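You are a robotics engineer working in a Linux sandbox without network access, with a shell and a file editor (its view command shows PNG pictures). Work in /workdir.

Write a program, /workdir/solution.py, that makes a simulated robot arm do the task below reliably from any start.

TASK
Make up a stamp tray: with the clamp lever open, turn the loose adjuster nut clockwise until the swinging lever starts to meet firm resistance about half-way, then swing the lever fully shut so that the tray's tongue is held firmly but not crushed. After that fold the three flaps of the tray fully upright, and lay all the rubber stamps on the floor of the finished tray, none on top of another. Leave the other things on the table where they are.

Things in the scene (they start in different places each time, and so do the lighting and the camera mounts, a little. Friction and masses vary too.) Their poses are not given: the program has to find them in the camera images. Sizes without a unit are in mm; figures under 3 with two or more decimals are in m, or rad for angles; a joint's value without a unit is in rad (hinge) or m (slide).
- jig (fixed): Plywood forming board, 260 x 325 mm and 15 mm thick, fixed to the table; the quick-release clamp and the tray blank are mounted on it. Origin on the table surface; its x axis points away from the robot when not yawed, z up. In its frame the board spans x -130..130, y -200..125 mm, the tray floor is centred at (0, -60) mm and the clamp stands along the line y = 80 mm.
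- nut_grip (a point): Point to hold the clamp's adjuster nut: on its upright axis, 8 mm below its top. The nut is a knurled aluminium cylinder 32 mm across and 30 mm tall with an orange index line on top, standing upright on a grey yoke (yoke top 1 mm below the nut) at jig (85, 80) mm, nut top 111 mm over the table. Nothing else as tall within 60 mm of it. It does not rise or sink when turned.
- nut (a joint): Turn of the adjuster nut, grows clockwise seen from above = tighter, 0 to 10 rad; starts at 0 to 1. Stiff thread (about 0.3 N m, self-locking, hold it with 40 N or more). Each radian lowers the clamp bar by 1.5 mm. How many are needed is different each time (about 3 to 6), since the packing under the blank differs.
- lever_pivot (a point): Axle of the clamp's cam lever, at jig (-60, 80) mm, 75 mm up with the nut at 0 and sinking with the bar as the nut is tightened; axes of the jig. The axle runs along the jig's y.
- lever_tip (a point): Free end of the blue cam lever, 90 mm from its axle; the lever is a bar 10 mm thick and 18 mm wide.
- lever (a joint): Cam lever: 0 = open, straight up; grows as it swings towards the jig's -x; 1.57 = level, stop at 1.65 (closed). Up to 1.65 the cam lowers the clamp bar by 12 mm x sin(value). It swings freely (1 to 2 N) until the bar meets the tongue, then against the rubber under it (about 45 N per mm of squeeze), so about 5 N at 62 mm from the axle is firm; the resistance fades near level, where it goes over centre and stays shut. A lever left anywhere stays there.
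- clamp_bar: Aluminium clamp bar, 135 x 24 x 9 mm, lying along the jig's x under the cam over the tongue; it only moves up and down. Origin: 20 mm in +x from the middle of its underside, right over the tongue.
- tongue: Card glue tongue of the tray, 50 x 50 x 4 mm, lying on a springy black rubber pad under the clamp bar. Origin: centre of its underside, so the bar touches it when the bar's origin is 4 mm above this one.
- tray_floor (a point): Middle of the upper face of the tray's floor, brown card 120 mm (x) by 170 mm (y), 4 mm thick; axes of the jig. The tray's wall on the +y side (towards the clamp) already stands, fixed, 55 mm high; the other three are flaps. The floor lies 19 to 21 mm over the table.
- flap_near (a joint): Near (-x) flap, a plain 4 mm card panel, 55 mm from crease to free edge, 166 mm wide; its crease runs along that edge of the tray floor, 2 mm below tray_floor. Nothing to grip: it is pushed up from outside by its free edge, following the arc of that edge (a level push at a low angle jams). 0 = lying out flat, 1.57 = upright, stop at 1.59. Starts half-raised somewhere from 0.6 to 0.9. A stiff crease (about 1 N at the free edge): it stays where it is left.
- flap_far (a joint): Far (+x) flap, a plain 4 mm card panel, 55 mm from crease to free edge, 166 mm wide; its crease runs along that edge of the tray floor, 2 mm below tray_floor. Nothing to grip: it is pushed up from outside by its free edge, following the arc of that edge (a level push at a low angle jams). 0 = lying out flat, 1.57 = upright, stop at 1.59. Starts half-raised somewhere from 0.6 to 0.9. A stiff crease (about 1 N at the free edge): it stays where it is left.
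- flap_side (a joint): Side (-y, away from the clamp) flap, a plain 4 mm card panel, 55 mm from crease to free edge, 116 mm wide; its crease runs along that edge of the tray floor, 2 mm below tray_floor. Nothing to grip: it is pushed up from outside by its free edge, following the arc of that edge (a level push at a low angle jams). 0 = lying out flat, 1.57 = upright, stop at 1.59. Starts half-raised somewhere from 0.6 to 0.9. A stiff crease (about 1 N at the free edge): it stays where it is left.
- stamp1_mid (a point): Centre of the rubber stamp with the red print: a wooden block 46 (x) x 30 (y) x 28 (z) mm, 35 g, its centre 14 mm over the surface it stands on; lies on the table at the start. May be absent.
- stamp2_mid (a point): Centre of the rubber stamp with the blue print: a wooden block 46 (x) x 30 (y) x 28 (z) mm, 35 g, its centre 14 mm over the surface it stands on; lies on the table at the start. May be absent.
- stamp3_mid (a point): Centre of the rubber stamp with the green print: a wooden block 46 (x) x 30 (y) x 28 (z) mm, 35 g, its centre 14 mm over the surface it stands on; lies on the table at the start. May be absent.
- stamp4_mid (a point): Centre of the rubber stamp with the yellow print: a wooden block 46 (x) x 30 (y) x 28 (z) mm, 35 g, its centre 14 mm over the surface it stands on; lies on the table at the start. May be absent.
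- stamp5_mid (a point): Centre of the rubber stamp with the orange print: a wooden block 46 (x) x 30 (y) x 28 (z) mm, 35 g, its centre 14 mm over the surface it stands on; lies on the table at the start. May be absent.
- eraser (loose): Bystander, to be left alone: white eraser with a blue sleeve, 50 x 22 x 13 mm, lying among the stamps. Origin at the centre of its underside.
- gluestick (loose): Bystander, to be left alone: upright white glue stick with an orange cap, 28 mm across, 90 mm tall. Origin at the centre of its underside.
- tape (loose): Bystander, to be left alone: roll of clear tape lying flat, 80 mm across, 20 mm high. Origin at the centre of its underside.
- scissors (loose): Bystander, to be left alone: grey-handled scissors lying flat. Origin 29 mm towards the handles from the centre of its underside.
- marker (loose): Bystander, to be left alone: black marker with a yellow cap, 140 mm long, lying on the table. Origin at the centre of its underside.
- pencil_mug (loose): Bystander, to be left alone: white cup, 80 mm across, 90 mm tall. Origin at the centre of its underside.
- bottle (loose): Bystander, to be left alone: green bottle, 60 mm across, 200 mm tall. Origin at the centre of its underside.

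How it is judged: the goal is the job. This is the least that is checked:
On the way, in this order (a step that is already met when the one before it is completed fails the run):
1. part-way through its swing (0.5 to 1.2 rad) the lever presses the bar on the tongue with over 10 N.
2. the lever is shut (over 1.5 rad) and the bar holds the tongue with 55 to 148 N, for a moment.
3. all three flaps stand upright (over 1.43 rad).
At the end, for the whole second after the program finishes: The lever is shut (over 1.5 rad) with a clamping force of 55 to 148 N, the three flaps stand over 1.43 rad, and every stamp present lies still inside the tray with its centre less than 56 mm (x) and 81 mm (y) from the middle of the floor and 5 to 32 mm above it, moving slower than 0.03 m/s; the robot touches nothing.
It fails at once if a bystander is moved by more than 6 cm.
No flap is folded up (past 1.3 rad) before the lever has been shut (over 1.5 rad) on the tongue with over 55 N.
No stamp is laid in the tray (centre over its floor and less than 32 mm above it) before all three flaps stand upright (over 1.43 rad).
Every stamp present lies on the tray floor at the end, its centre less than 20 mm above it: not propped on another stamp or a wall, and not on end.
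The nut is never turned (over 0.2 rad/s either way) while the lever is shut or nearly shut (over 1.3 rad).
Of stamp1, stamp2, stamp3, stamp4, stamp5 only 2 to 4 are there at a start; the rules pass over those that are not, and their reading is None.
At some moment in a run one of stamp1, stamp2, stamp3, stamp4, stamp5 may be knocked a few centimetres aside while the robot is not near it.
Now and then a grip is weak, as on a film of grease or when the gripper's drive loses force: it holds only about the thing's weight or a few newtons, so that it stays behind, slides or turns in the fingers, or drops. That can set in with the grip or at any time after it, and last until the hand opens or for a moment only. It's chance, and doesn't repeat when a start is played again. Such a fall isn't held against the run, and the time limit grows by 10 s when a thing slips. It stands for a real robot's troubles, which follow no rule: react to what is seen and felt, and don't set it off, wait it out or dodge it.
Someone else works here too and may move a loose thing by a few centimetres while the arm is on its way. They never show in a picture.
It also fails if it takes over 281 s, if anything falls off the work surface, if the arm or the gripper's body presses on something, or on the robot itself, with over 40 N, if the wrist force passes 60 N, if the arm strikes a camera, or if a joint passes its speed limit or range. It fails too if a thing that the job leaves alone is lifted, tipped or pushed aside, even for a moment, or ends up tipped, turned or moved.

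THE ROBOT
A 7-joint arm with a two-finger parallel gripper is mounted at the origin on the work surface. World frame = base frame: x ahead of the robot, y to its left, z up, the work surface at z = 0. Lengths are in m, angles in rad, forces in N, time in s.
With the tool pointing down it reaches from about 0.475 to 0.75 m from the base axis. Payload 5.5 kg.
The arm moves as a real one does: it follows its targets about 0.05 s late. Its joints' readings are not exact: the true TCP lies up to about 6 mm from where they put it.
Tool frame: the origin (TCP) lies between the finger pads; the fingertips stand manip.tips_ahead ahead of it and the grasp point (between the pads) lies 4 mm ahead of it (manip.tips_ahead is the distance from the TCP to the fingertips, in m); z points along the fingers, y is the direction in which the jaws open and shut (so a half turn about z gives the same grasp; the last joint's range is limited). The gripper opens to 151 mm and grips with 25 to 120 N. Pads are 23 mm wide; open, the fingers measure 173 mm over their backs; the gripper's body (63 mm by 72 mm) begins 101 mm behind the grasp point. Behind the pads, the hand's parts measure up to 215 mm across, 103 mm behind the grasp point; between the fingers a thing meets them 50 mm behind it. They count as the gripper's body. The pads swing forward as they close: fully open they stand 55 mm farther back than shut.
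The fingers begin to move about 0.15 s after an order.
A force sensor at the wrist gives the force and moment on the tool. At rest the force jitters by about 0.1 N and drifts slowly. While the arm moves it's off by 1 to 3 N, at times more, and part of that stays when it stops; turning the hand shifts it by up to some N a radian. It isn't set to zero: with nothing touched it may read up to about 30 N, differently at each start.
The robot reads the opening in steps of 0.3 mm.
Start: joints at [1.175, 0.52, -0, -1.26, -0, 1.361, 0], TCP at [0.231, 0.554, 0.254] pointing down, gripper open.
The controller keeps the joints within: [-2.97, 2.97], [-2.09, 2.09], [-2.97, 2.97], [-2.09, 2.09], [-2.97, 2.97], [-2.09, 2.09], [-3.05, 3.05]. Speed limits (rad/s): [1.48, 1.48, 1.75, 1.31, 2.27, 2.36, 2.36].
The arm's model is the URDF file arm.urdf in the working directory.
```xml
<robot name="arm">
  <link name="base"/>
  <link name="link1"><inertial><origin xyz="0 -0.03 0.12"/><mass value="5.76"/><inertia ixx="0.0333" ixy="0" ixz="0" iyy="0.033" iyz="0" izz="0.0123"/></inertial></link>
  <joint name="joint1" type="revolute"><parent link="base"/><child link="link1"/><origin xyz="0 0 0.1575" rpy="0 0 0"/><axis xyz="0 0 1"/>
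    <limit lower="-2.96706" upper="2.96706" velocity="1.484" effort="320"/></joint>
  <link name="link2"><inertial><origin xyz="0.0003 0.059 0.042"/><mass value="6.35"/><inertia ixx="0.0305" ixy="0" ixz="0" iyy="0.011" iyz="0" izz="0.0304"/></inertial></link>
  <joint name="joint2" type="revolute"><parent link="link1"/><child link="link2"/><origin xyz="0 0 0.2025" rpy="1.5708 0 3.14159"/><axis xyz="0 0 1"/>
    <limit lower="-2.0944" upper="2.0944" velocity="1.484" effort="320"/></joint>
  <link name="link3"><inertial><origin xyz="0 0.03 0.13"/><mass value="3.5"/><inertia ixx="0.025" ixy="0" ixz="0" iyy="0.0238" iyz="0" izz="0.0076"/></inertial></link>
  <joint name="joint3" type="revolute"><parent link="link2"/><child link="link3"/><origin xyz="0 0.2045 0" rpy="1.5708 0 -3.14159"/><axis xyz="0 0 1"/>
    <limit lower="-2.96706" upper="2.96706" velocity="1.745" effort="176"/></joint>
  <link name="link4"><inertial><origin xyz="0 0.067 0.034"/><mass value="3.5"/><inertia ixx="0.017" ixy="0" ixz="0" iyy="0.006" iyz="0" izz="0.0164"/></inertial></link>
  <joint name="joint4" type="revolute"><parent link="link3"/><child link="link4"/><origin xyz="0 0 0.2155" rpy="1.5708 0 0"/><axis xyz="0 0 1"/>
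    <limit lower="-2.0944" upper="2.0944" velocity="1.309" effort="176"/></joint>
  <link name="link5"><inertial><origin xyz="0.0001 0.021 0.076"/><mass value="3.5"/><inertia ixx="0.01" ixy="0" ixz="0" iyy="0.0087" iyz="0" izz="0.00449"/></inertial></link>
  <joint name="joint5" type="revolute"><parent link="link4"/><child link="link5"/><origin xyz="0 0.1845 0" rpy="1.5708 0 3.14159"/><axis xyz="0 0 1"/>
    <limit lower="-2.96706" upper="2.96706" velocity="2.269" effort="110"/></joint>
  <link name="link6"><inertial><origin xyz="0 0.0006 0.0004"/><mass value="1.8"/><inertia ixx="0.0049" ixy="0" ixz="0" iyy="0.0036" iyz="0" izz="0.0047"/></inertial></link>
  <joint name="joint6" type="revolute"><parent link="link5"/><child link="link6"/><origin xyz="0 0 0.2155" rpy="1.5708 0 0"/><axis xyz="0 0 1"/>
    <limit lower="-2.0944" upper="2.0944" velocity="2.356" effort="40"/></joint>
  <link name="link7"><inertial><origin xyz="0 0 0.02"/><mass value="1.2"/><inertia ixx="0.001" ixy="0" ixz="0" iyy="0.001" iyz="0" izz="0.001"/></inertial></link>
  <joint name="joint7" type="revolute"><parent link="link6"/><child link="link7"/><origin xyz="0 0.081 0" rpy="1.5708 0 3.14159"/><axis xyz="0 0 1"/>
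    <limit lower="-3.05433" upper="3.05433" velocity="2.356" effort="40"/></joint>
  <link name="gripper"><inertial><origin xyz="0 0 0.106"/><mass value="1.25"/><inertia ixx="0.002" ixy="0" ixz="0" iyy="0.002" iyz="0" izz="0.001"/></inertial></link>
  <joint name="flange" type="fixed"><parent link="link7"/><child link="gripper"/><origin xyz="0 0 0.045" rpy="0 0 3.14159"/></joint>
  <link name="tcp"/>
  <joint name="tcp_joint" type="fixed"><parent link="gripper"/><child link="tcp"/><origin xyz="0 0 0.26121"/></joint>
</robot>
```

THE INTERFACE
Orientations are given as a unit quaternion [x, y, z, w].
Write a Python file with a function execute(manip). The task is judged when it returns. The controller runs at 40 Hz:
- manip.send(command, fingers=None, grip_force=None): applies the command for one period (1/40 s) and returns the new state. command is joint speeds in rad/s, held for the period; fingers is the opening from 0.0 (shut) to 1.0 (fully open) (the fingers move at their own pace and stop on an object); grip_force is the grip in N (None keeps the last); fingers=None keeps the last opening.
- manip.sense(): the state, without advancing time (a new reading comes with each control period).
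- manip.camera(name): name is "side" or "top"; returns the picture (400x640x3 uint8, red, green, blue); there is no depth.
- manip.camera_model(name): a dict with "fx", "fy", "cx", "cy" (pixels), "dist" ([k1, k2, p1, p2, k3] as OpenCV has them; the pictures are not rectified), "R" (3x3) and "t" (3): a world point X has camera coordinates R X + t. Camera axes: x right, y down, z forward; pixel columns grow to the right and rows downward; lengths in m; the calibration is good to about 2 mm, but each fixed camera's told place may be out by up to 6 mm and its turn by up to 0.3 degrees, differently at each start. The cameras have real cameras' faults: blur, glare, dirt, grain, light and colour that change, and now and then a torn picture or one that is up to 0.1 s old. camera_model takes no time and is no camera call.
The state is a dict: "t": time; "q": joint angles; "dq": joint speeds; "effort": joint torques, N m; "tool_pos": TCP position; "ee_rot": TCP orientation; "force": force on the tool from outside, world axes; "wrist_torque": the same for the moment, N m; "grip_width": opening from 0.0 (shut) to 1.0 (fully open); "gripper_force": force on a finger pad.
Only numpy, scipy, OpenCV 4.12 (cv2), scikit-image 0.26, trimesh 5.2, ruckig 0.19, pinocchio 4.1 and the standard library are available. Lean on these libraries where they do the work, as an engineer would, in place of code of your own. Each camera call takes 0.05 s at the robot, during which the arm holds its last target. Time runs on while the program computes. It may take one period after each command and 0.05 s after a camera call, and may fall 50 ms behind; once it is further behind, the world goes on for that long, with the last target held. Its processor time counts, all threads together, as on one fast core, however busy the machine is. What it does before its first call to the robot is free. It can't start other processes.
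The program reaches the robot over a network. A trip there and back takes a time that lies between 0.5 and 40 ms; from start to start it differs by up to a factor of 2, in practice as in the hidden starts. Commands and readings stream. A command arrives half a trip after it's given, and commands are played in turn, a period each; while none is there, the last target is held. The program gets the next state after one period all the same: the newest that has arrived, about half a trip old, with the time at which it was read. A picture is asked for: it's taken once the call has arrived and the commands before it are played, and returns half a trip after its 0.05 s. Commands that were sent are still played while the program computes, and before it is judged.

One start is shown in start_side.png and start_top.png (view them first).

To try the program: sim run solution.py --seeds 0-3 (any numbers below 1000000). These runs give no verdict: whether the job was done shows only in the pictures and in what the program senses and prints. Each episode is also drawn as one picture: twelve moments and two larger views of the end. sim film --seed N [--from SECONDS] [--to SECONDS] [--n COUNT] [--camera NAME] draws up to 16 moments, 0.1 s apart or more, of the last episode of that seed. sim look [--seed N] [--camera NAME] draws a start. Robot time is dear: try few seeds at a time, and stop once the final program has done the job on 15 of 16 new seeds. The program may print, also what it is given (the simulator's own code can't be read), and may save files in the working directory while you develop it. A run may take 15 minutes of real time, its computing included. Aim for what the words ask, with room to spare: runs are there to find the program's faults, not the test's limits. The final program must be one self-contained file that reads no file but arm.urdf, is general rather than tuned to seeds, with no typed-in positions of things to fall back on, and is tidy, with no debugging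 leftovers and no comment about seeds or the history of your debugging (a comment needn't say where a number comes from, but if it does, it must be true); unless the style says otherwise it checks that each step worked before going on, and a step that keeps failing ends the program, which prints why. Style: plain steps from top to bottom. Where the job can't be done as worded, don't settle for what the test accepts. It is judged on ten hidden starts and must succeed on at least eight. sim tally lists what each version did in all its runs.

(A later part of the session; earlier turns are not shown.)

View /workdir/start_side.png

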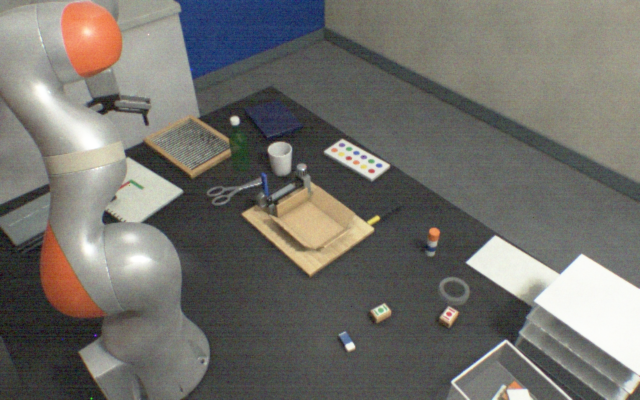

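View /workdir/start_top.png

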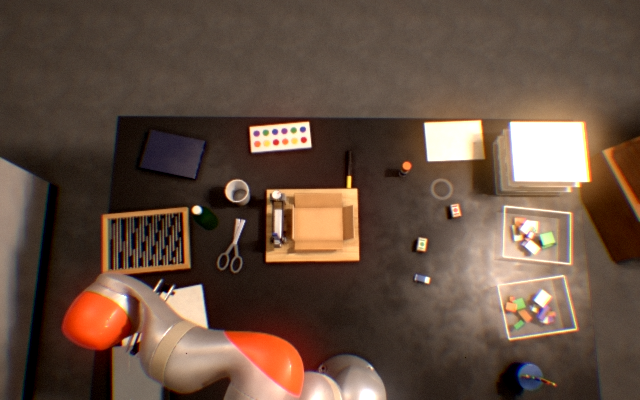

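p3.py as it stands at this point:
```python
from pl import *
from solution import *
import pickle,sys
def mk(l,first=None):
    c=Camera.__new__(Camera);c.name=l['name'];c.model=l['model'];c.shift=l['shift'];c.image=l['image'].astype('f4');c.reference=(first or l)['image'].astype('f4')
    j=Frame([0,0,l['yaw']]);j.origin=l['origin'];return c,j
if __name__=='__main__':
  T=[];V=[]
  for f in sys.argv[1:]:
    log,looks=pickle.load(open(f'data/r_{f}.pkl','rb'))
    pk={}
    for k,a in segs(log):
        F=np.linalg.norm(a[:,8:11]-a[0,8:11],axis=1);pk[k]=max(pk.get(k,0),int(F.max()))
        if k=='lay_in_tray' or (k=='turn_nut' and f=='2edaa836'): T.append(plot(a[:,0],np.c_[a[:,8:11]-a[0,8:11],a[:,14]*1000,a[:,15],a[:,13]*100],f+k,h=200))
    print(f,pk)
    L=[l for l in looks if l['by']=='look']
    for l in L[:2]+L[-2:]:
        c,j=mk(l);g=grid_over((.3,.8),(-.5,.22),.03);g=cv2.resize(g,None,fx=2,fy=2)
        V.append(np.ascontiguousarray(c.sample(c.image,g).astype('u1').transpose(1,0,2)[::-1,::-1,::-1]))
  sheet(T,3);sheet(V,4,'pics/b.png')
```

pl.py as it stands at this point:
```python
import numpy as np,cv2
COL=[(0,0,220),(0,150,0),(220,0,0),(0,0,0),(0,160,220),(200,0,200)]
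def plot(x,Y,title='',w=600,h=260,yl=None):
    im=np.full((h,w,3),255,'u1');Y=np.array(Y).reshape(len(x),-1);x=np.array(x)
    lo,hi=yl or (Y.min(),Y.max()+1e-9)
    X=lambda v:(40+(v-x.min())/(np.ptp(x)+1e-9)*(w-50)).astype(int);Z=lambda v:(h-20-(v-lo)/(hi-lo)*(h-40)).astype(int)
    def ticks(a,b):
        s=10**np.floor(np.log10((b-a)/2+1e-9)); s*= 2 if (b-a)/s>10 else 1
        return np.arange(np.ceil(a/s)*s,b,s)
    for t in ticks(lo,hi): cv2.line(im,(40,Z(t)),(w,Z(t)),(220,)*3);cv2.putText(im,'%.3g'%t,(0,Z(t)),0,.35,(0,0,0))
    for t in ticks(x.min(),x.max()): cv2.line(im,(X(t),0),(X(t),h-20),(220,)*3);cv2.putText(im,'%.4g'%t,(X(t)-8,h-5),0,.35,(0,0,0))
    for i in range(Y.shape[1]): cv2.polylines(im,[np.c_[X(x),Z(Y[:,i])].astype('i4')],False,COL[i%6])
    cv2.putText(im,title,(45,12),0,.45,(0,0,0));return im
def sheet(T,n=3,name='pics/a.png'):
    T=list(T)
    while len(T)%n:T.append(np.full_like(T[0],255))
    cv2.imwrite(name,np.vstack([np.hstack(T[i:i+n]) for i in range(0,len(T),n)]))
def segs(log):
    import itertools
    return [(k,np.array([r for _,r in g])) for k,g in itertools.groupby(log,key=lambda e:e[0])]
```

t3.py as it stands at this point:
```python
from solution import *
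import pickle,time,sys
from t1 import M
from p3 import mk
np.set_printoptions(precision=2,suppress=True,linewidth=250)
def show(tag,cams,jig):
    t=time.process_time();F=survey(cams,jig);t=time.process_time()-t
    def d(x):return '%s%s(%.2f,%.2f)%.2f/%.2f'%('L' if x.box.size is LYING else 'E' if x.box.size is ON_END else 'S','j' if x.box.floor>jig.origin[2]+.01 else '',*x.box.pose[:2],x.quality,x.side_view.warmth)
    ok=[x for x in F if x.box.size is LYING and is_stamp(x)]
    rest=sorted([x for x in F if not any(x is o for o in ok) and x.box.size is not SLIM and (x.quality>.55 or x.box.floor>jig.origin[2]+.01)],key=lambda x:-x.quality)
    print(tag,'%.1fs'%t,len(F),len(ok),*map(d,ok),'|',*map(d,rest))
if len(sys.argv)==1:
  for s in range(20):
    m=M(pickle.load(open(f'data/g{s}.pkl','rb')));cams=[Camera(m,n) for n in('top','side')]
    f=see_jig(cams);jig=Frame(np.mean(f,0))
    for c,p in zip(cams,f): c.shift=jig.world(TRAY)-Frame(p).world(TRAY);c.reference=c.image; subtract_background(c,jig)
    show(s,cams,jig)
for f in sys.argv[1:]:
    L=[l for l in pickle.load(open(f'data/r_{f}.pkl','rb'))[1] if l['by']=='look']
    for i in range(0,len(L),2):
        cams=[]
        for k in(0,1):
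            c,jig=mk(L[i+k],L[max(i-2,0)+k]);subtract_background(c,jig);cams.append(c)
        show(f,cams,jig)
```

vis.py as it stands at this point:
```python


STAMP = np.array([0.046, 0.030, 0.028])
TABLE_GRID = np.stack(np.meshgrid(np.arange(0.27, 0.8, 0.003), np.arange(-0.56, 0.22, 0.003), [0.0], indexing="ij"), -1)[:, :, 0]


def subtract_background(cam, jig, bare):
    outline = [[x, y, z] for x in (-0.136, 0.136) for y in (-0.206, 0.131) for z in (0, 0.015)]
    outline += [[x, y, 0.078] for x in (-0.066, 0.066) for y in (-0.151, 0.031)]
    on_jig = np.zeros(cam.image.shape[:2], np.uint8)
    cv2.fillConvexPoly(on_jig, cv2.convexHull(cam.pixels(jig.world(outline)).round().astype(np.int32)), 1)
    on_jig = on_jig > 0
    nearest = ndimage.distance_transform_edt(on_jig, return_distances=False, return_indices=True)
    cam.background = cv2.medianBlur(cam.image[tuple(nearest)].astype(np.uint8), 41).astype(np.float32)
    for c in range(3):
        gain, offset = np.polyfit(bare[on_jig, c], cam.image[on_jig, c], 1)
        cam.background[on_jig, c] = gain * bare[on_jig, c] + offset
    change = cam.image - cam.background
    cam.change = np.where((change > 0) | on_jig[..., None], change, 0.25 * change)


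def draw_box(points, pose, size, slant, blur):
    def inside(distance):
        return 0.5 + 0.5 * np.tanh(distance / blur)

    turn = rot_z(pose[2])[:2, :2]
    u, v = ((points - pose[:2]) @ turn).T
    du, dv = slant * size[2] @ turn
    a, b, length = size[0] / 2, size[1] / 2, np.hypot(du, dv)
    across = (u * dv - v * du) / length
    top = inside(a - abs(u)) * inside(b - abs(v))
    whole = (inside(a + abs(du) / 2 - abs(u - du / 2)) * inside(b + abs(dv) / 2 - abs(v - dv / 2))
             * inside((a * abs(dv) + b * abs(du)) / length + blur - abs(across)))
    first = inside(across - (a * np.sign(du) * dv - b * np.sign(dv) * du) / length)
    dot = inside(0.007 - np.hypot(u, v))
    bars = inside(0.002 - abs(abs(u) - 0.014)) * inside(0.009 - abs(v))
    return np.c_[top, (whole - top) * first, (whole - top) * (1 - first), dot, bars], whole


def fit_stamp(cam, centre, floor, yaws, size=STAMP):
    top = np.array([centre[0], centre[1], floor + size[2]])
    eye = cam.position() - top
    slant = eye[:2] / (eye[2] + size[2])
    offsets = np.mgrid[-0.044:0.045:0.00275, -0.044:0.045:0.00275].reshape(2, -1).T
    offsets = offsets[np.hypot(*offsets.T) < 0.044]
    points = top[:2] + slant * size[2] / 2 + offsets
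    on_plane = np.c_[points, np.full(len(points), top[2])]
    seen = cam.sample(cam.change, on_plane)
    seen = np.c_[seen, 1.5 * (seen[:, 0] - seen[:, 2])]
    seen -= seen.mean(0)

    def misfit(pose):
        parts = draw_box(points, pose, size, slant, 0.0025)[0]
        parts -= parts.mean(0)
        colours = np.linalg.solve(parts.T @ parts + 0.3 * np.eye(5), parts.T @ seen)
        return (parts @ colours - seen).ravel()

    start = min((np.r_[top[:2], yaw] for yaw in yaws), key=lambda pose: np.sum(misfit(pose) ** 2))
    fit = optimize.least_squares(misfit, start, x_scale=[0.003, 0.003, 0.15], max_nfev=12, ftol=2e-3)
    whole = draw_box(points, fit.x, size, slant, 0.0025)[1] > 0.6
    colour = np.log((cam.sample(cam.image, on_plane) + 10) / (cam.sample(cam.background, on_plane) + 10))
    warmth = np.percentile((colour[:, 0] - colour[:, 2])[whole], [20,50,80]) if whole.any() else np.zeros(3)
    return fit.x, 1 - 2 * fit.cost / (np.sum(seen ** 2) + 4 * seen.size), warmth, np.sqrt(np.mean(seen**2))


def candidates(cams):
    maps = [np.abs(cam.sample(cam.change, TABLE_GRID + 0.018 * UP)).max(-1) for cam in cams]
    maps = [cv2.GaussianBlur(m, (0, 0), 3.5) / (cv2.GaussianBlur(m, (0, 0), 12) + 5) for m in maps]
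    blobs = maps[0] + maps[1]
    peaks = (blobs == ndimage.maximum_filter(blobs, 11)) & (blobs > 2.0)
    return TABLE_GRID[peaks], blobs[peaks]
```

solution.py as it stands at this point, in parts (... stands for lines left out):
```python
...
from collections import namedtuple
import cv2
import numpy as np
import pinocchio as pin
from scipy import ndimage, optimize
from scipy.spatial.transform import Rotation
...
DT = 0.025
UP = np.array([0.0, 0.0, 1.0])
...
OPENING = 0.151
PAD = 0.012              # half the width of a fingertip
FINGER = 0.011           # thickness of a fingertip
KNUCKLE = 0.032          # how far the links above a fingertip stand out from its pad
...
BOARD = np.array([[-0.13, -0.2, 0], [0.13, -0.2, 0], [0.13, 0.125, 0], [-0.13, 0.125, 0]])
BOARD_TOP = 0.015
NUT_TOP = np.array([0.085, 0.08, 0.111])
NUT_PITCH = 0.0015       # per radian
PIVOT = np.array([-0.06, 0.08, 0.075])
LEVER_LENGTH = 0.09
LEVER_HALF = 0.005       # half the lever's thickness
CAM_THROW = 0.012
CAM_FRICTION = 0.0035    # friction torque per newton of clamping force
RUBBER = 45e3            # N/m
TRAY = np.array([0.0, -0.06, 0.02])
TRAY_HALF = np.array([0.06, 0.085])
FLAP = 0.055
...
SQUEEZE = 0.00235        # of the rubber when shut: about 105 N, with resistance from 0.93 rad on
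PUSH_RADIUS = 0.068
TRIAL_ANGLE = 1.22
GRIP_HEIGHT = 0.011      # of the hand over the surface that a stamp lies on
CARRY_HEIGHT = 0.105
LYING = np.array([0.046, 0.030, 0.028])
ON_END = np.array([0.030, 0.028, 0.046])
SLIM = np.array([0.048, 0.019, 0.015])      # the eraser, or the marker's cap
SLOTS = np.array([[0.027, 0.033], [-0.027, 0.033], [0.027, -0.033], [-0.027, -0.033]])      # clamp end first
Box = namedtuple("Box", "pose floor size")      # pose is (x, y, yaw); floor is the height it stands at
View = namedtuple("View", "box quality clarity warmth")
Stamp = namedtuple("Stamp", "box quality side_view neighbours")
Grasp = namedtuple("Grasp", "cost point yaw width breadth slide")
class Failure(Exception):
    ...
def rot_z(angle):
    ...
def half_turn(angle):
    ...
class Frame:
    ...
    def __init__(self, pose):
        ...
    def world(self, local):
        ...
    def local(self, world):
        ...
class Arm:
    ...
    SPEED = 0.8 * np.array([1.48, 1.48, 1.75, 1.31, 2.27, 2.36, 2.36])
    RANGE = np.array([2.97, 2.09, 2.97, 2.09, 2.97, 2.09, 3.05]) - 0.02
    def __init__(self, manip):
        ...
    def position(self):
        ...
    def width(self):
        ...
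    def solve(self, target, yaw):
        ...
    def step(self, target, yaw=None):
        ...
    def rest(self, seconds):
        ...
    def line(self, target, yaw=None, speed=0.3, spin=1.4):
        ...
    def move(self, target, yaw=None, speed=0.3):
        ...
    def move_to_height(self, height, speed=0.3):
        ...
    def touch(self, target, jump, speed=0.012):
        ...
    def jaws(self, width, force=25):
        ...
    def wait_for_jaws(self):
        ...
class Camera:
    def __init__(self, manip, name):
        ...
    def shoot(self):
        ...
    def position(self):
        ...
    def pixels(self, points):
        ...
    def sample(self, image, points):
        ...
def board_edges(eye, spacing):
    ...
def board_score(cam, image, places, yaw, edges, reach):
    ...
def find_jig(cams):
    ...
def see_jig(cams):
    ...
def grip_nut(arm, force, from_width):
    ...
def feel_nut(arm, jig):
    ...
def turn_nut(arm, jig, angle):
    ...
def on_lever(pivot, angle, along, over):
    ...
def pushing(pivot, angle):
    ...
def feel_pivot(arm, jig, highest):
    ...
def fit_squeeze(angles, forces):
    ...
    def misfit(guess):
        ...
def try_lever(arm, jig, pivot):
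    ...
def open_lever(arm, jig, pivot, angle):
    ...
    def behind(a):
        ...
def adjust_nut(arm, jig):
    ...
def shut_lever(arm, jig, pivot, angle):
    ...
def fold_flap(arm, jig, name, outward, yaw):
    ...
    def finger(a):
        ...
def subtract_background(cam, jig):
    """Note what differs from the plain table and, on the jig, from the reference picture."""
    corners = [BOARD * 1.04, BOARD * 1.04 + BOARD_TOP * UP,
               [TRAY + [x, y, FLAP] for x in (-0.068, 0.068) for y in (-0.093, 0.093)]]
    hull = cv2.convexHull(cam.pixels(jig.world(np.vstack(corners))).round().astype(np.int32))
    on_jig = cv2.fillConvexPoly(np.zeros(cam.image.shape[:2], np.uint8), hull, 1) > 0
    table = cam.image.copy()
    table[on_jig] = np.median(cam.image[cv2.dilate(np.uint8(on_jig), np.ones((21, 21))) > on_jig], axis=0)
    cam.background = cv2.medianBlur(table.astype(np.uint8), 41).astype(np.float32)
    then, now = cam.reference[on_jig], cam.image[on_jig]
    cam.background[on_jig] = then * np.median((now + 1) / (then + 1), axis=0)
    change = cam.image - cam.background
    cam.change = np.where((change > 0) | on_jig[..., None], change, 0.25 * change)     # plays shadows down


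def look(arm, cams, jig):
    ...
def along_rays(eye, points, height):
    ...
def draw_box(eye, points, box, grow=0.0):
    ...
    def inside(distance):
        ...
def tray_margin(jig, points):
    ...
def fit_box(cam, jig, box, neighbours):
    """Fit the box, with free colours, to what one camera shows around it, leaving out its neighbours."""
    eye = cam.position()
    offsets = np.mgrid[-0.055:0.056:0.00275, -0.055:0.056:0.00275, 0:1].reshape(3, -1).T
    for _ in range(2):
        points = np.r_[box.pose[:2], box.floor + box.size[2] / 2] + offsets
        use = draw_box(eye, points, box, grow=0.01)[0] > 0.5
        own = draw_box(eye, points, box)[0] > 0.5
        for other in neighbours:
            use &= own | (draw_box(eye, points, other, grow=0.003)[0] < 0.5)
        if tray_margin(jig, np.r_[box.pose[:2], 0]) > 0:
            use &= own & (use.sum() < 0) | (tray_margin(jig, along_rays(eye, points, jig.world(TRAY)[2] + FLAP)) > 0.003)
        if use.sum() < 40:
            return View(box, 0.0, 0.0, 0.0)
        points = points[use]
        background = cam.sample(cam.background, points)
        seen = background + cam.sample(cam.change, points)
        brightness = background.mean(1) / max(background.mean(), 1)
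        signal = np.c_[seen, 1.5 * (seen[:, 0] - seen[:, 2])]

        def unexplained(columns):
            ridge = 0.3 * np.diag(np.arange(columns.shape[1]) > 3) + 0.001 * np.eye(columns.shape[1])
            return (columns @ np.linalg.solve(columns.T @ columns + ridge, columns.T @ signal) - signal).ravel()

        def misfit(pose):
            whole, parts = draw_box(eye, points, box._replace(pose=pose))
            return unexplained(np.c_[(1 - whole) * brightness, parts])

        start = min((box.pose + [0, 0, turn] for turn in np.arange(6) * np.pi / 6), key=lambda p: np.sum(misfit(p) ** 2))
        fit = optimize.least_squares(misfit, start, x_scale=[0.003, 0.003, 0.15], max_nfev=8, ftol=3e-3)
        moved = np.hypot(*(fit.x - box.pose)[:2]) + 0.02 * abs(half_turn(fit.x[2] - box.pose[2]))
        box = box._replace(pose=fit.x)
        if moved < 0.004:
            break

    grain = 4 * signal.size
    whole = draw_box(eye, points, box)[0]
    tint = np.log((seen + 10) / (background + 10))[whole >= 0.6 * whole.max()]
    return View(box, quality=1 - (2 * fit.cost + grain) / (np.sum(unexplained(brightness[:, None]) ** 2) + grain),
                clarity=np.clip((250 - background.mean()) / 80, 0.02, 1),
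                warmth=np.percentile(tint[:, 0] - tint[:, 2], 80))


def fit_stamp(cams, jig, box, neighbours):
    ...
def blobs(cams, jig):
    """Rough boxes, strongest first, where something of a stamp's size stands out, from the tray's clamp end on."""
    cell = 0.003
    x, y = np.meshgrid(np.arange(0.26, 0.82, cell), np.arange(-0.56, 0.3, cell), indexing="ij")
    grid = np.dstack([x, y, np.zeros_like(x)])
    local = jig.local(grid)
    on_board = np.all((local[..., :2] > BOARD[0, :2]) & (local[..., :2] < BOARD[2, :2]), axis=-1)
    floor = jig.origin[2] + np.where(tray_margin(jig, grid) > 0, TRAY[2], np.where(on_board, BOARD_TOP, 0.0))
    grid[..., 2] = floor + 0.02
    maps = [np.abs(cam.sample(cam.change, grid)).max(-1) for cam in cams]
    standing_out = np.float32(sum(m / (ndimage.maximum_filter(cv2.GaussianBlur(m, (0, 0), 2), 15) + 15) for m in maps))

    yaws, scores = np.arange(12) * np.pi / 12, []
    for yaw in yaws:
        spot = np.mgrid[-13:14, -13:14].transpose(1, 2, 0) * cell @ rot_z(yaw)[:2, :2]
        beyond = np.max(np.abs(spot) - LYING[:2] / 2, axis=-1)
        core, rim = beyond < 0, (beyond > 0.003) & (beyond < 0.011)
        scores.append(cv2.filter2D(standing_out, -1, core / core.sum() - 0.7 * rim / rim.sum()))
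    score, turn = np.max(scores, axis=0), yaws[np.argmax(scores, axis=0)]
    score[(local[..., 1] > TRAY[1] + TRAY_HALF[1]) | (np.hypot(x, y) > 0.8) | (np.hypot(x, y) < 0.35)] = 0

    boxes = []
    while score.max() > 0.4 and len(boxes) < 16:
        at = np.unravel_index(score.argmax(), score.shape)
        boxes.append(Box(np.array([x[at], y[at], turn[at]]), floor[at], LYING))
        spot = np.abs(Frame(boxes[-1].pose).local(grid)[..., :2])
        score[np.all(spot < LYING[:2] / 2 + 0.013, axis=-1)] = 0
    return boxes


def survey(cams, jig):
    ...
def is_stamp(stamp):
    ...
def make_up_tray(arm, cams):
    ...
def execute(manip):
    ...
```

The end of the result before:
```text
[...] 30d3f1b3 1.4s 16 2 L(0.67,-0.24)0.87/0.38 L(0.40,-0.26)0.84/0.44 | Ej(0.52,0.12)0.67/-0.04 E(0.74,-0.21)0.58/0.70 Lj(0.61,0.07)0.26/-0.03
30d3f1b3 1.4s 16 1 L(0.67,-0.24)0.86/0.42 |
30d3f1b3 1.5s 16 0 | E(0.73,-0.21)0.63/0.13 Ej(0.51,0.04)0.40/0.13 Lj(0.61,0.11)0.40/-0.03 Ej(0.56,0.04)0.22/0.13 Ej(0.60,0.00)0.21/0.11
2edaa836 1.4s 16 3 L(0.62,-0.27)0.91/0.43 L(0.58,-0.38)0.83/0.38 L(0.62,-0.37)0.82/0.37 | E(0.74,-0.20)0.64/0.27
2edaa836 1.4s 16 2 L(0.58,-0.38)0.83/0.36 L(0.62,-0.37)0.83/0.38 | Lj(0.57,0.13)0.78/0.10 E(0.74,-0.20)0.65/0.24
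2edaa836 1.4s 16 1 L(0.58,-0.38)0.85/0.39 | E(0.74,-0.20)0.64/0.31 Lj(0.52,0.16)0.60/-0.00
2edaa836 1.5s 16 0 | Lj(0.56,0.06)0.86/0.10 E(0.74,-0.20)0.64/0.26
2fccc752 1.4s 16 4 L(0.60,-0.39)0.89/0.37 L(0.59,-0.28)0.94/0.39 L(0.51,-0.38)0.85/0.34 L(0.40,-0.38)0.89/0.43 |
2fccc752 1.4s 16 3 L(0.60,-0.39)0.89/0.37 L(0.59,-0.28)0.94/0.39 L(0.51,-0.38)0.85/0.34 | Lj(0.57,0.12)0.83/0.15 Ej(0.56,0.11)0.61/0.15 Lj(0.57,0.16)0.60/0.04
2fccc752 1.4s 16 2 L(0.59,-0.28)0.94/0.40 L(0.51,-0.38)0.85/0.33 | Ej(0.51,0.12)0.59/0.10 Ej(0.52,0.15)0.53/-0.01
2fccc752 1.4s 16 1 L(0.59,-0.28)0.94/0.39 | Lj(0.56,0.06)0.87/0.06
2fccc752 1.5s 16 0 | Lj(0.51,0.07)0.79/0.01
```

```bash
cd /workdir; python - <<'E'
s=open('solution.py').read()
s=s.replace('''    cam.change = np.where((change > 0) | on_jig[..., None], change, 0.25 * change)     # plays shadows down
''','''    shade = np.minimum(np.sum(change * cam.background, -1) / (np.sum(cam.background ** 2, -1) + 1), 0)
    cam.change = change - 0.75 * shade[..., None] * cam.background     # plays shadows down
''')
s=s.replace("np.log((seen + 10) / (background + 10))","np.log((cam.sample(cam.image, points) + 10) / (background + 10))")
s=s.replace("np.arange(-0.56, 0.3, cell)","np.arange(-0.52, 0.3, cell)").replace("len(boxes) < 16","len(boxes) < 24")
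s=s.replace("use &= own & (use.sum() < 0) | (tray_margin(jig, along_rays(eye, points, jig.world(TRAY)[2] + FLAP)) > 0.003)","use &= tray_margin(jig, along_rays(eye, points, jig.world(TRAY)[2] + FLAP)) > 0.003")
open('solution.py','w').write(s)
E
cat > t4.py <<'E'
from solution import *
import pickle,time,sys
from p3 import mk
from pl import sheet
np.set_printoptions(precision=2,suppress=True,linewidth=250)
V=[]
for f in sys.argv[1:]:
    L=[l for l in pickle.load(open(f'data/r_{f}.pkl','rb'))[1] if l['by']=='look']
    for i in range(2,len(L),2):
        cams=[]
        for k in(0,1):
            c,jig=mk(L[i+k],L[i-2+k]);subtract_background(c,jig);cams.append(c)
            g=jig.world(np.mgrid[.08:-.08:-.0008,.04:-.16:-.0008,.048:1].transpose(1,2,3,0)[:,:,0])
            V.append(np.clip(128+2*c.sample(c.change,g),0,255).astype('u1')[...,::-1])
        t=time.process_time();R=[]
        for x in np.linspace(-.04,.04,5):
          for y in np.linspace(-.066,.066,7):
            p=jig.world(TRAY+[x,y,0]);R.append(fit_stamp(cams,jig,Box(np.r_[p[:2],0],p[2],LYING),[]))
        R.sort(key=lambda s:-s.quality);b=R[0]
        o=[r for r in R if np.hypot(*(r.box.pose-b.box.pose)[:2])>.012][0]
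        loc=lambda r:np.r_[1000*(jig.local(np.r_[r.box.pose[:2],0])-TRAY)[:2],half_turn(r.box.pose[2]-jig.yaw)]
        e=fit_stamp(cams,jig,b.box._replace(size=ON_END),[]).quality;st=fit_stamp(cams,jig,b.box._replace(floor=b.box.floor+.028),[]).quality
        print(f,'%.1fs'%(time.process_time()-t),loc(b),'%.2f'%b.quality,'end %.2f stack %.2f'%(e,st),'next',loc(o),'%.2f'%o.quality)
sheet(V,8)
E
export OMP_NUM_THREADS=1; python t3.py;  python t4.py 2f064993 30d3f1b3 2edaa836 2fccc752
```

View /workdir/pics/a.png

```text
0 1.5s 18 2 L(0.62,-0.26)0.87/0.59 L(0.51,-0.38)0.88/0.50 |
1 1.5s 17 2 L(0.61,-0.37)0.88/0.44 L(0.60,-0.27)0.88/0.40 | E(0.67,-0.37)0.66/0.02 E(0.74,-0.20)0.58/0.88
2 1.2s 15 2 L(0.41,-0.36)0.94/0.56 L(0.52,-0.39)0.90/0.49 |
3 1.6s 18 2 L(0.39,-0.27)0.86/0.39 L(0.49,-0.28)0.90/0.44 | E(0.59,-0.38)0.66/0.01
4 1.6s 20 4 L(0.49,-0.39)0.90/0.48 L(0.38,-0.27)0.86/0.45 L(0.60,-0.37)0.87/0.46 L(0.50,-0.26)0.88/0.43 | E(0.74,-0.22)0.63/0.11
5 1.7s 21 2 L(0.38,-0.27)0.88/0.47 L(0.49,-0.38)0.85/0.44 | E(0.67,-0.38)0.70/0.03 E(0.49,-0.26)0.65/-0.00 E(0.74,-0.19)0.57/0.77
6 1.4s 17 3 L(0.50,-0.26)0.88/0.46 L(0.60,-0.38)0.89/0.48 L(0.51,-0.38)0.90/0.47 |
7 1.7s 21 2 L(0.38,-0.27)0.89/0.45 L(0.62,-0.26)0.85/0.44 | E(0.74,-0.22)0.82/0.08
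8 1.5s 18 4 L(0.50,-0.26)0.90/0.43 L(0.38,-0.28)0.91/0.45 L(0.39,-0.39)0.88/0.43 L(0.50,-0.41)0.91/0.42 | E(0.59,-0.25)0.81/0.01 E(0.72,-0.19)0.76/0.11 E(0.60,-0.27)0.73/0.01 E(0.67,-0.38)0.71/0.03 L(0.76,-0.16)0.64/0.86 E(0.73,-0.19)0.62/0.83
9 1.5s 18 2 L(0.40,-0.38)0.83/0.39 L(0.61,-0.37)0.80/0.45 | E(0.50,-0.52)0.57/0.08
10 1.4s 17 3 L(0.59,-0.37)0.89/0.38 L(0.61,-0.27)0.92/0.39 L(0.51,-0.38)0.90/0.41 | E(0.71,-0.34)0.61/0.01
11 2.0s 24 4 L(0.39,-0.26)0.80/0.44 L(0.62,-0.25)0.86/0.42 L(0.50,-0.39)0.86/0.29 L(0.59,-0.39)0.87/0.27 | L(0.76,-0.18)0.69/0.71 E(0.59,-0.27)0.61/0.39
12 1.4s 17 3 L(0.62,-0.26)0.90/0.43 L(0.61,-0.37)0.88/0.45 L(0.51,-0.39)0.84/0.46 | E(0.74,-0.20)0.65/0.65
13 1.3s 15 2 L(0.50,-0.27)0.91/0.50 L(0.61,-0.37)0.95/0.53 | E(0.74,-0.18)0.61/0.87
14 1.3s 15 2 L(0.49,-0.39)0.85/0.36 L(0.39,-0.38)0.87/0.43 | E(0.74,-0.21)0.61/0.01
15 1.4s 17 3 L(0.40,-0.26)0.89/0.50 L(0.51,-0.27)0.90/0.48 L(0.61,-0.39)0.75/0.35 | E(0.75,-0.20)0.61/0.84
16 1.6s 19 4 L(0.49,-0.26)0.90/0.43 L(0.39,-0.28)0.89/0.42 L(0.50,-0.40)0.88/0.35 L(0.61,-0.26)0.88/0.39 |
17 1.6s 19 4 L(0.50,-0.37)0.89/0.43 L(0.61,-0.37)0.87/0.38 L(0.38,-0.38)0.91/0.47 L(0.39,-0.27)0.92/0.46 | E(0.67,-0.35)0.65/0.04 E(0.36,-0.50)0.58/0.17 L(0.33,-0.52)0.57/0.17
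18 1.8s 21 4 L(0.38,-0.37)0.85/0.40 L(0.40,-0.25)0.89/0.29 L(0.62,-0.38)0.84/0.35 L(0.50,-0.27)0.89/0.41 | L(0.47,-0.52)0.67/0.03 E(0.35,-0.51)0.66/0.11 E(0.71,-0.35)0.57/0.06 E(0.73,-0.19)0.56/0.13
19 1.4s 16 4 L(0.60,-0.38)0.89/0.38 L(0.63,-0.26)0.93/0.43 L(0.51,-0.37)0.85/0.42 L(0.40,-0.38)0.87/0.50 |
2f064993 1.1s [  4.83 -56.58   0.17] 0.29 end 0.11 stack -0.03 next [ 14.67 -34.01   0.97] 0.26
2f064993 1.1s [-22.72  32.55   1.53] 0.76 end 0.58 stack 0.46 next [-40.46  27.42   0.04] 0.41
2f064993 1.2s [ 29.14 -35.52  -1.57] 0.80 end 0.67 stack 0.59 next [-23.16  32.14   1.53] 0.70
2f064993 1.2s [-25.09 -35.42   1.53] 0.82 end 0.65 stack 0.47 next [ 28.98 -35.34   1.54] 0.78
30d3f1b3 1.1s [45.76 47.85 -1.16] 0.46 end 0.58 stack 0.45 next [42.28 64.96  1.11] 0.45
30d3f1b3 1.1s [-26.15  32.46   1.52] 0.85 end 0.75 stack 0.47 next [  1.11 -46.34  -1.02] 0.75
30d3f1b3 1.1s [-15.98 -32.25   1.47] 0.79 end 0.43 stack 0.27 next [-26.37  31.93   1.49] 0.79
30d3f1b3 1.1s [-26.29  32.47   1.51] 0.81 end 0.62 stack 0.47 next [-12.23  65.93   1.12] 0.62
2edaa836 1.2s [29.72 30.89 -1.35] 0.57 end 0.65 stack 0.48 next [-23.79  28.05  -1.46] 0.46
2edaa836 1.2s [-21.78  66.62   1.53] 0.55 end 0.10 stack 0.33 next [-23.51  31.27   0.34] 0.53
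2edaa836 1.2s [ 26.84 -34.94   1.52] 0.83 end 0.72 stack 0.51 next [48.46 -2.    0.77] 0.43
2fccc752 1.2s [23.42 20.87  1.22] 0.46 end 0.56 stack 0.28 next [17.95 35.34  0.08] 0.42
2fccc752 1.1s [-25.89  32.35   1.55] 0.80 end 0.64 stack 0.63 next [-12.83  65.94   1.18] 0.52
2fccc752 1.2s [ 28.77 -34.59   1.56] 0.81 end 0.70 stack 0.48 next [-26.12  33.18   1.55] 0.74
2fccc752 1.1s [ 28.61 -33.81   1.56] 0.75 end 0.40 stack 0.41 next [-25.88  33.05   1.54] 0.70
```

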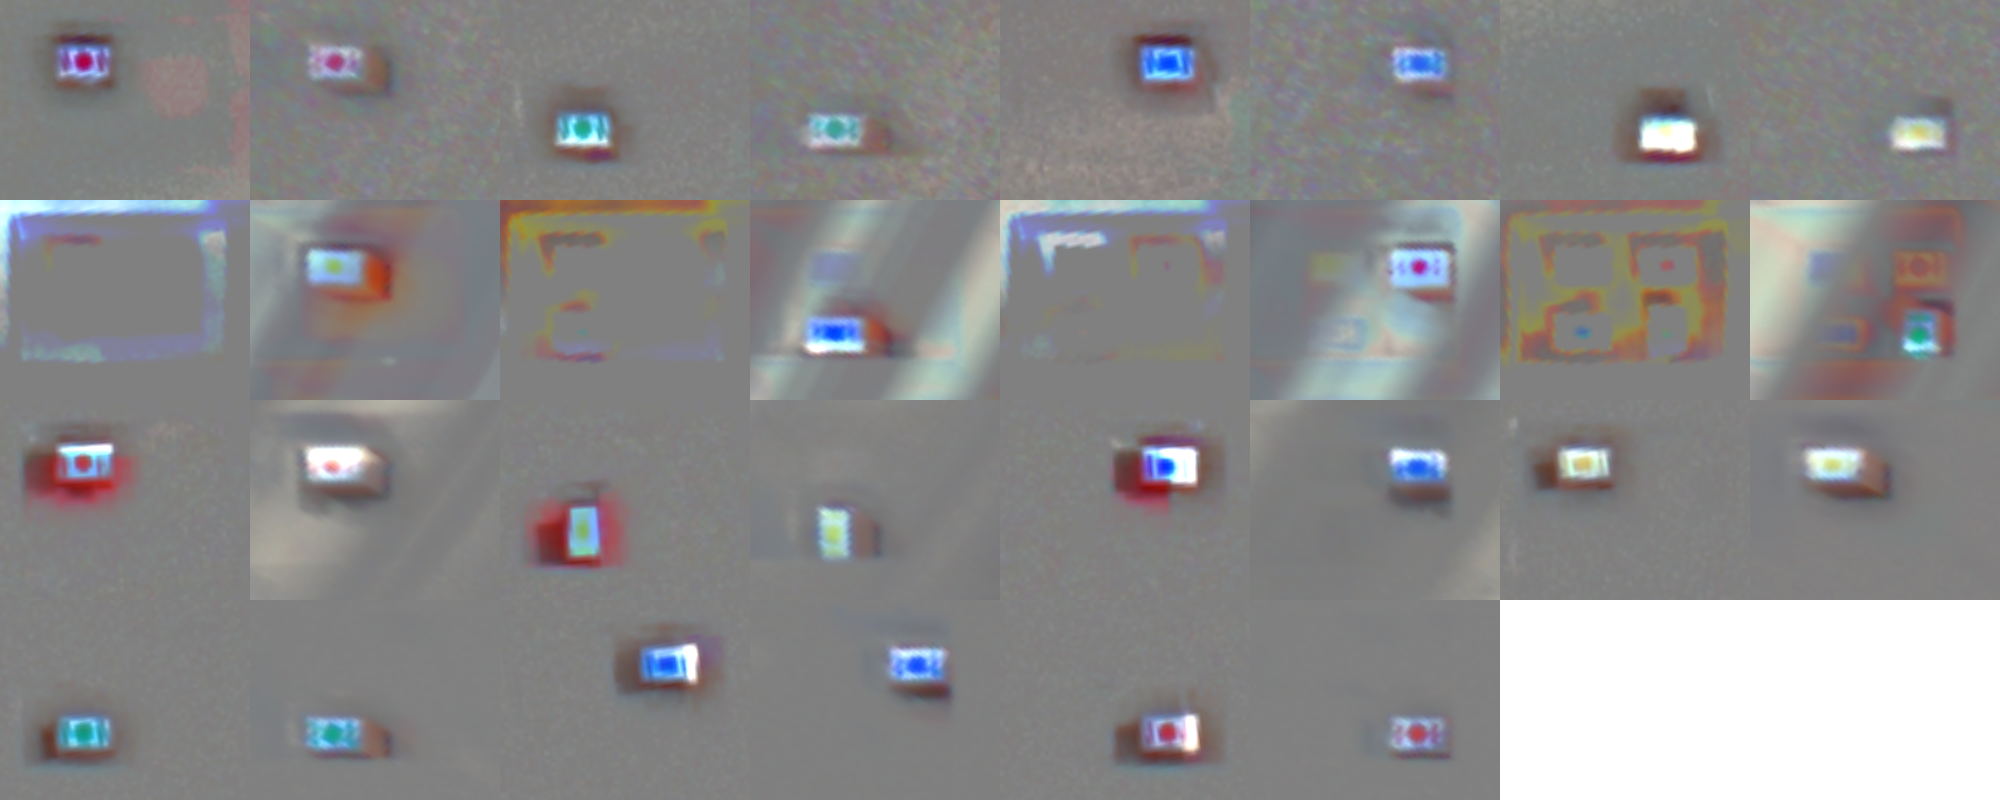

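```bash
cd /workdir; python - <<'E'
s=open('solution.py').read()
i=s.index("        background = cam.sample(cam.background, points)\n        seen");j=s.index("        start = min((box.pose + [0, 0, turn]")
s=s[:i]+'''        seen = cam.sample(cam.change, points)
        seen = np.c_[seen, 1.5 * (seen[:, 0] - seen[:, 2])]
        seen -= seen.mean(0)

        def misfit(pose):
            parts = draw_box(eye, points, box._replace(pose=pose))[1]
            parts -= parts.mean(0)
            colours = np.linalg.solve(parts.T @ parts + 0.3 * np.eye(5), parts.T @ seen)
            return (parts @ colours - seen).ravel()

'''+s[j:]
s=s.replace('''    grain = 4 * signal.size
''','''    grain = 9 * seen.size
    background = cam.sample(cam.background, points)
''').replace("np.sum(unexplained(brightness[:, None]) ** 2)","np.sum(seen ** 2)")
open('solution.py','w').write(s)
s=open('t4.py').read()
s=s.replace("sheet(V,8)","").replace("        print(f,","        p=jig.world(TRAY+np.r_[SLOTS[i//2-1],0]);print([(loc(v),round(v.quality,2)) for v in [fit_box(c,jig,Box(np.r_[p[:2],0],p[2],LYING),[]) for c in cams]])\n        print('   ',f,")
open('t4.py','w').write(s)
E
export OMP_NUM_THREADS=1; python t3.py;  python t4.py 2f064993 30d3f1b3 2edaa836 2fccc752 | sed 's/np.float64//g;s/array//g'
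```

```text
0 1.4s 18 2 L(0.62,-0.26)0.87/0.59 L(0.51,-0.38)0.88/0.50 |
1 1.4s 17 2 L(0.61,-0.37)0.87/0.45 L(0.60,-0.27)0.88/0.40 | E(0.67,-0.37)0.64/0.02 E(0.74,-0.20)0.58/0.89
2 1.1s 15 2 L(0.41,-0.36)0.94/0.56 L(0.52,-0.39)0.90/0.49 |
3 1.5s 18 2 L(0.39,-0.27)0.85/0.39 L(0.49,-0.28)0.90/0.44 | E(0.59,-0.38)0.65/0.01
4 1.5s 20 4 L(0.49,-0.39)0.89/0.47 L(0.38,-0.27)0.86/0.45 L(0.60,-0.37)0.86/0.46 L(0.50,-0.26)0.88/0.43 | E(0.74,-0.21)0.62/0.10
5 1.7s 21 2 L(0.38,-0.27)0.87/0.47 L(0.49,-0.38)0.85/0.44 | E(0.67,-0.38)0.68/0.04 E(0.49,-0.26)0.65/-0.00 E(0.74,-0.19)0.56/0.79
6 1.3s 17 3 L(0.50,-0.26)0.88/0.46 L(0.60,-0.38)0.89/0.48 L(0.51,-0.38)0.90/0.47 |
7 1.6s 21 2 L(0.38,-0.27)0.89/0.45 L(0.62,-0.26)0.85/0.44 | E(0.74,-0.22)0.82/0.07
8 1.5s 18 4 L(0.50,-0.26)0.90/0.43 L(0.38,-0.28)0.90/0.45 L(0.39,-0.39)0.88/0.43 L(0.50,-0.41)0.90/0.42 | E(0.59,-0.25)0.81/0.01 E(0.72,-0.19)0.76/0.12 E(0.60,-0.27)0.72/0.01 E(0.67,-0.38)0.70/0.03 E(0.73,-0.19)0.61/0.83
9 1.4s 18 2 L(0.40,-0.38)0.82/0.39 L(0.61,-0.37)0.80/0.45 | E(0.61,-0.25)0.67/-0.00
10 1.3s 17 3 L(0.59,-0.37)0.89/0.38 L(0.61,-0.27)0.92/0.39 L(0.51,-0.38)0.89/0.41 | L(0.79,-0.15)0.56/0.79
11 1.9s 24 4 L(0.39,-0.26)0.79/0.44 L(0.62,-0.25)0.85/0.42 L(0.50,-0.39)0.85/0.28 L(0.59,-0.39)0.85/0.26 | E(0.77,-0.18)0.70/0.70
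12 1.4s 17 3 L(0.62,-0.26)0.90/0.43 L(0.61,-0.37)0.88/0.45 L(0.51,-0.39)0.84/0.46 | E(0.74,-0.20)0.65/0.65
13 1.2s 15 2 L(0.50,-0.27)0.90/0.50 L(0.61,-0.37)0.94/0.53 | E(0.74,-0.18)0.61/0.87
14 1.2s 15 2 L(0.49,-0.39)0.85/0.36 L(0.39,-0.38)0.87/0.43 | E(0.74,-0.21)0.59/0.02
15 1.4s 17 3 L(0.40,-0.26)0.89/0.50 L(0.51,-0.27)0.90/0.48 L(0.60,-0.39)0.75/0.36 | E(0.75,-0.20)0.62/0.85
16 1.5s 19 4 L(0.49,-0.26)0.90/0.43 L(0.39,-0.28)0.89/0.42 L(0.50,-0.40)0.88/0.35 L(0.61,-0.26)0.88/0.39 |
17 1.6s 19 4 L(0.50,-0.37)0.89/0.43 L(0.61,-0.37)0.87/0.38 L(0.38,-0.38)0.91/0.47 L(0.39,-0.27)0.91/0.46 | E(0.67,-0.35)0.64/0.04 E(0.36,-0.50)0.57/0.17
18 1.8s 21 4 L(0.38,-0.37)0.85/0.40 L(0.40,-0.25)0.89/0.30 L(0.62,-0.38)0.83/0.35 L(0.50,-0.27)0.89/0.41 | E(0.73,-0.19)0.57/0.13 E(0.71,-0.35)0.56/0.06 L(0.46,-0.52)0.56/0.03
19 1.3s 16 4 L(0.60,-0.38)0.88/0.39 L(0.63,-0.26)0.93/0.43 L(0.51,-0.37)0.85/0.42 L(0.40,-0.38)0.86/0.50 |
[(([30.76, 33.35,  1.54]), (0.62)), (([30.85, 32.53,  1.57]), (0.71))]
    2f064993 1.0s [34.91 44.02  1.38] 0.35 end 0.24 stack 0.19 next [37.54 23.11 -0.46] 0.32
[(([-22.63,  33.26,  -1.57]), (0.77)), (([-22.72,  32.89,   1.55]), (0.79))]
    2f064993 1.0s [-22.7   32.96   1.56] 0.78 end 0.57 stack 0.50 next [ 3.26 55.62  0.56] 0.49
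[(([ 29.36, -33.67,   1.57]), (0.86)), (([ 29.09, -35.77,  -1.56]), (0.85))]
    2f064993 1.0s [ 29.19 -34.87  -1.57] 0.85 end 0.60 stack 0.63 next [48.   -5.45  0.91] 0.51
[(([-27.71, -34.31,   1.52]), (0.79)), (([-27.54, -33.86,  -1.56]), (0.72))]
    2f064993 1.0s [-27.77 -33.11   1.55] 0.75 end 0.62 stack 0.61 next [  0.72 -12.78   0.46] 0.56
[(([28.44, 34.51,  0.09]), (0.05)), (([26.42, 33.05,  1.51]), (0.84))]
    30d3f1b3 1.0s [26.52 32.96  1.5 ] 0.82 end 0.66 stack 0.29 next [15.56 -3.08 -0.21] 0.73
[(([-27.51,  32.65,  -1.56]), (0.28)), (([-26.61,  32.94,   1.56]), (0.85))]
    30d3f1b3 1.1s [-26.62  32.75   1.56] 0.83 end 0.67 stack 0.43 next [-43.34 -55.77   0.73] 0.66
[(([ 24.88, -37.91,   1.39]), (0.19)), (([ 25.96, -35.36,  -1.55]), (0.79))]
    30d3f1b3 1.1s [-17.75 -38.49   0.5 ] 0.61 end 0.27 stack 0.21 next [-32.61  19.92  -0.56] 0.58
[(([-27.05, -33.27,  -0.09]), (0.64)), (([-33.74, -35.11,  -0.01]), (0.75))]
    30d3f1b3 1.1s [-34.36 -35.19   0.01] 0.75 end 0.70 stack 0.70 next [-18.44  -1.48   1.34] 0.66
[(([31.27, 31.19, -1.57]), (0.62)), (([30.6 , 32.37, -1.54]), (0.81))]
    2edaa836 1.1s [30.75 30.62 -1.55] 0.64 end 0.58 stack 0.43 next [48.44 65.79  1.1 ] 0.43
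[(([-22.91,  31.39,  -0.  ]), (0.64)), (([-27.24,  33.11,   0.01]), (0.82))]
    2edaa836 1.0s [-23.03  32.62   0.01] 0.65 end 0.41 stack 0.55 next [-19.66  66.76   0.96] 0.59
[(([ 28.61, -36.24,   1.49]), (0.74)), (([ 26.92, -33.88,   1.56]), (0.79))]
    2edaa836 1.1s [ 27.63 -34.77   1.53] 0.77 end 0.67 stack 0.53 next [46.2  -4.09  1.02] 0.45
[(([30.48, 31.49,  1.57]), (0.7)), (([29.78, 34.17,  1.57]), (0.82))]
    2fccc752 1.0s [30.05 32.81 -1.54] 0.77 end 0.61 stack 0.47 next [46.08 65.65  1.08] 0.44
[(([-25.14,  31.61,   1.57]), (0.78)), (([-26.71,  34.08,   1.56]), (0.87))]
    2fccc752 1.0s [-26.15  33.25   1.55] 0.83 end 0.61 stack 0.65 next [-12.99  66.33   1.17] 0.53
[(([ 29.61, -33.67,   1.56]), (0.72)), (([ 28.62, -33.28,  -1.56]), (0.89))]
    2fccc752 1.0s [ 28.92 -32.44   1.56] 0.81 end 0.56 stack 0.57 next [46.35 -3.43  0.97] 0.52
[(([-25.42, -37.45,   1.55]), (0.58)), (([-26.26, -33.45,  -1.56]), (0.71))]
    2fccc752 0.9s [-22.86 -49.56  -0.69] 0.41 end 0.38 stack 0.33 next [-25.5  -21.74   1.53] 0.34
```

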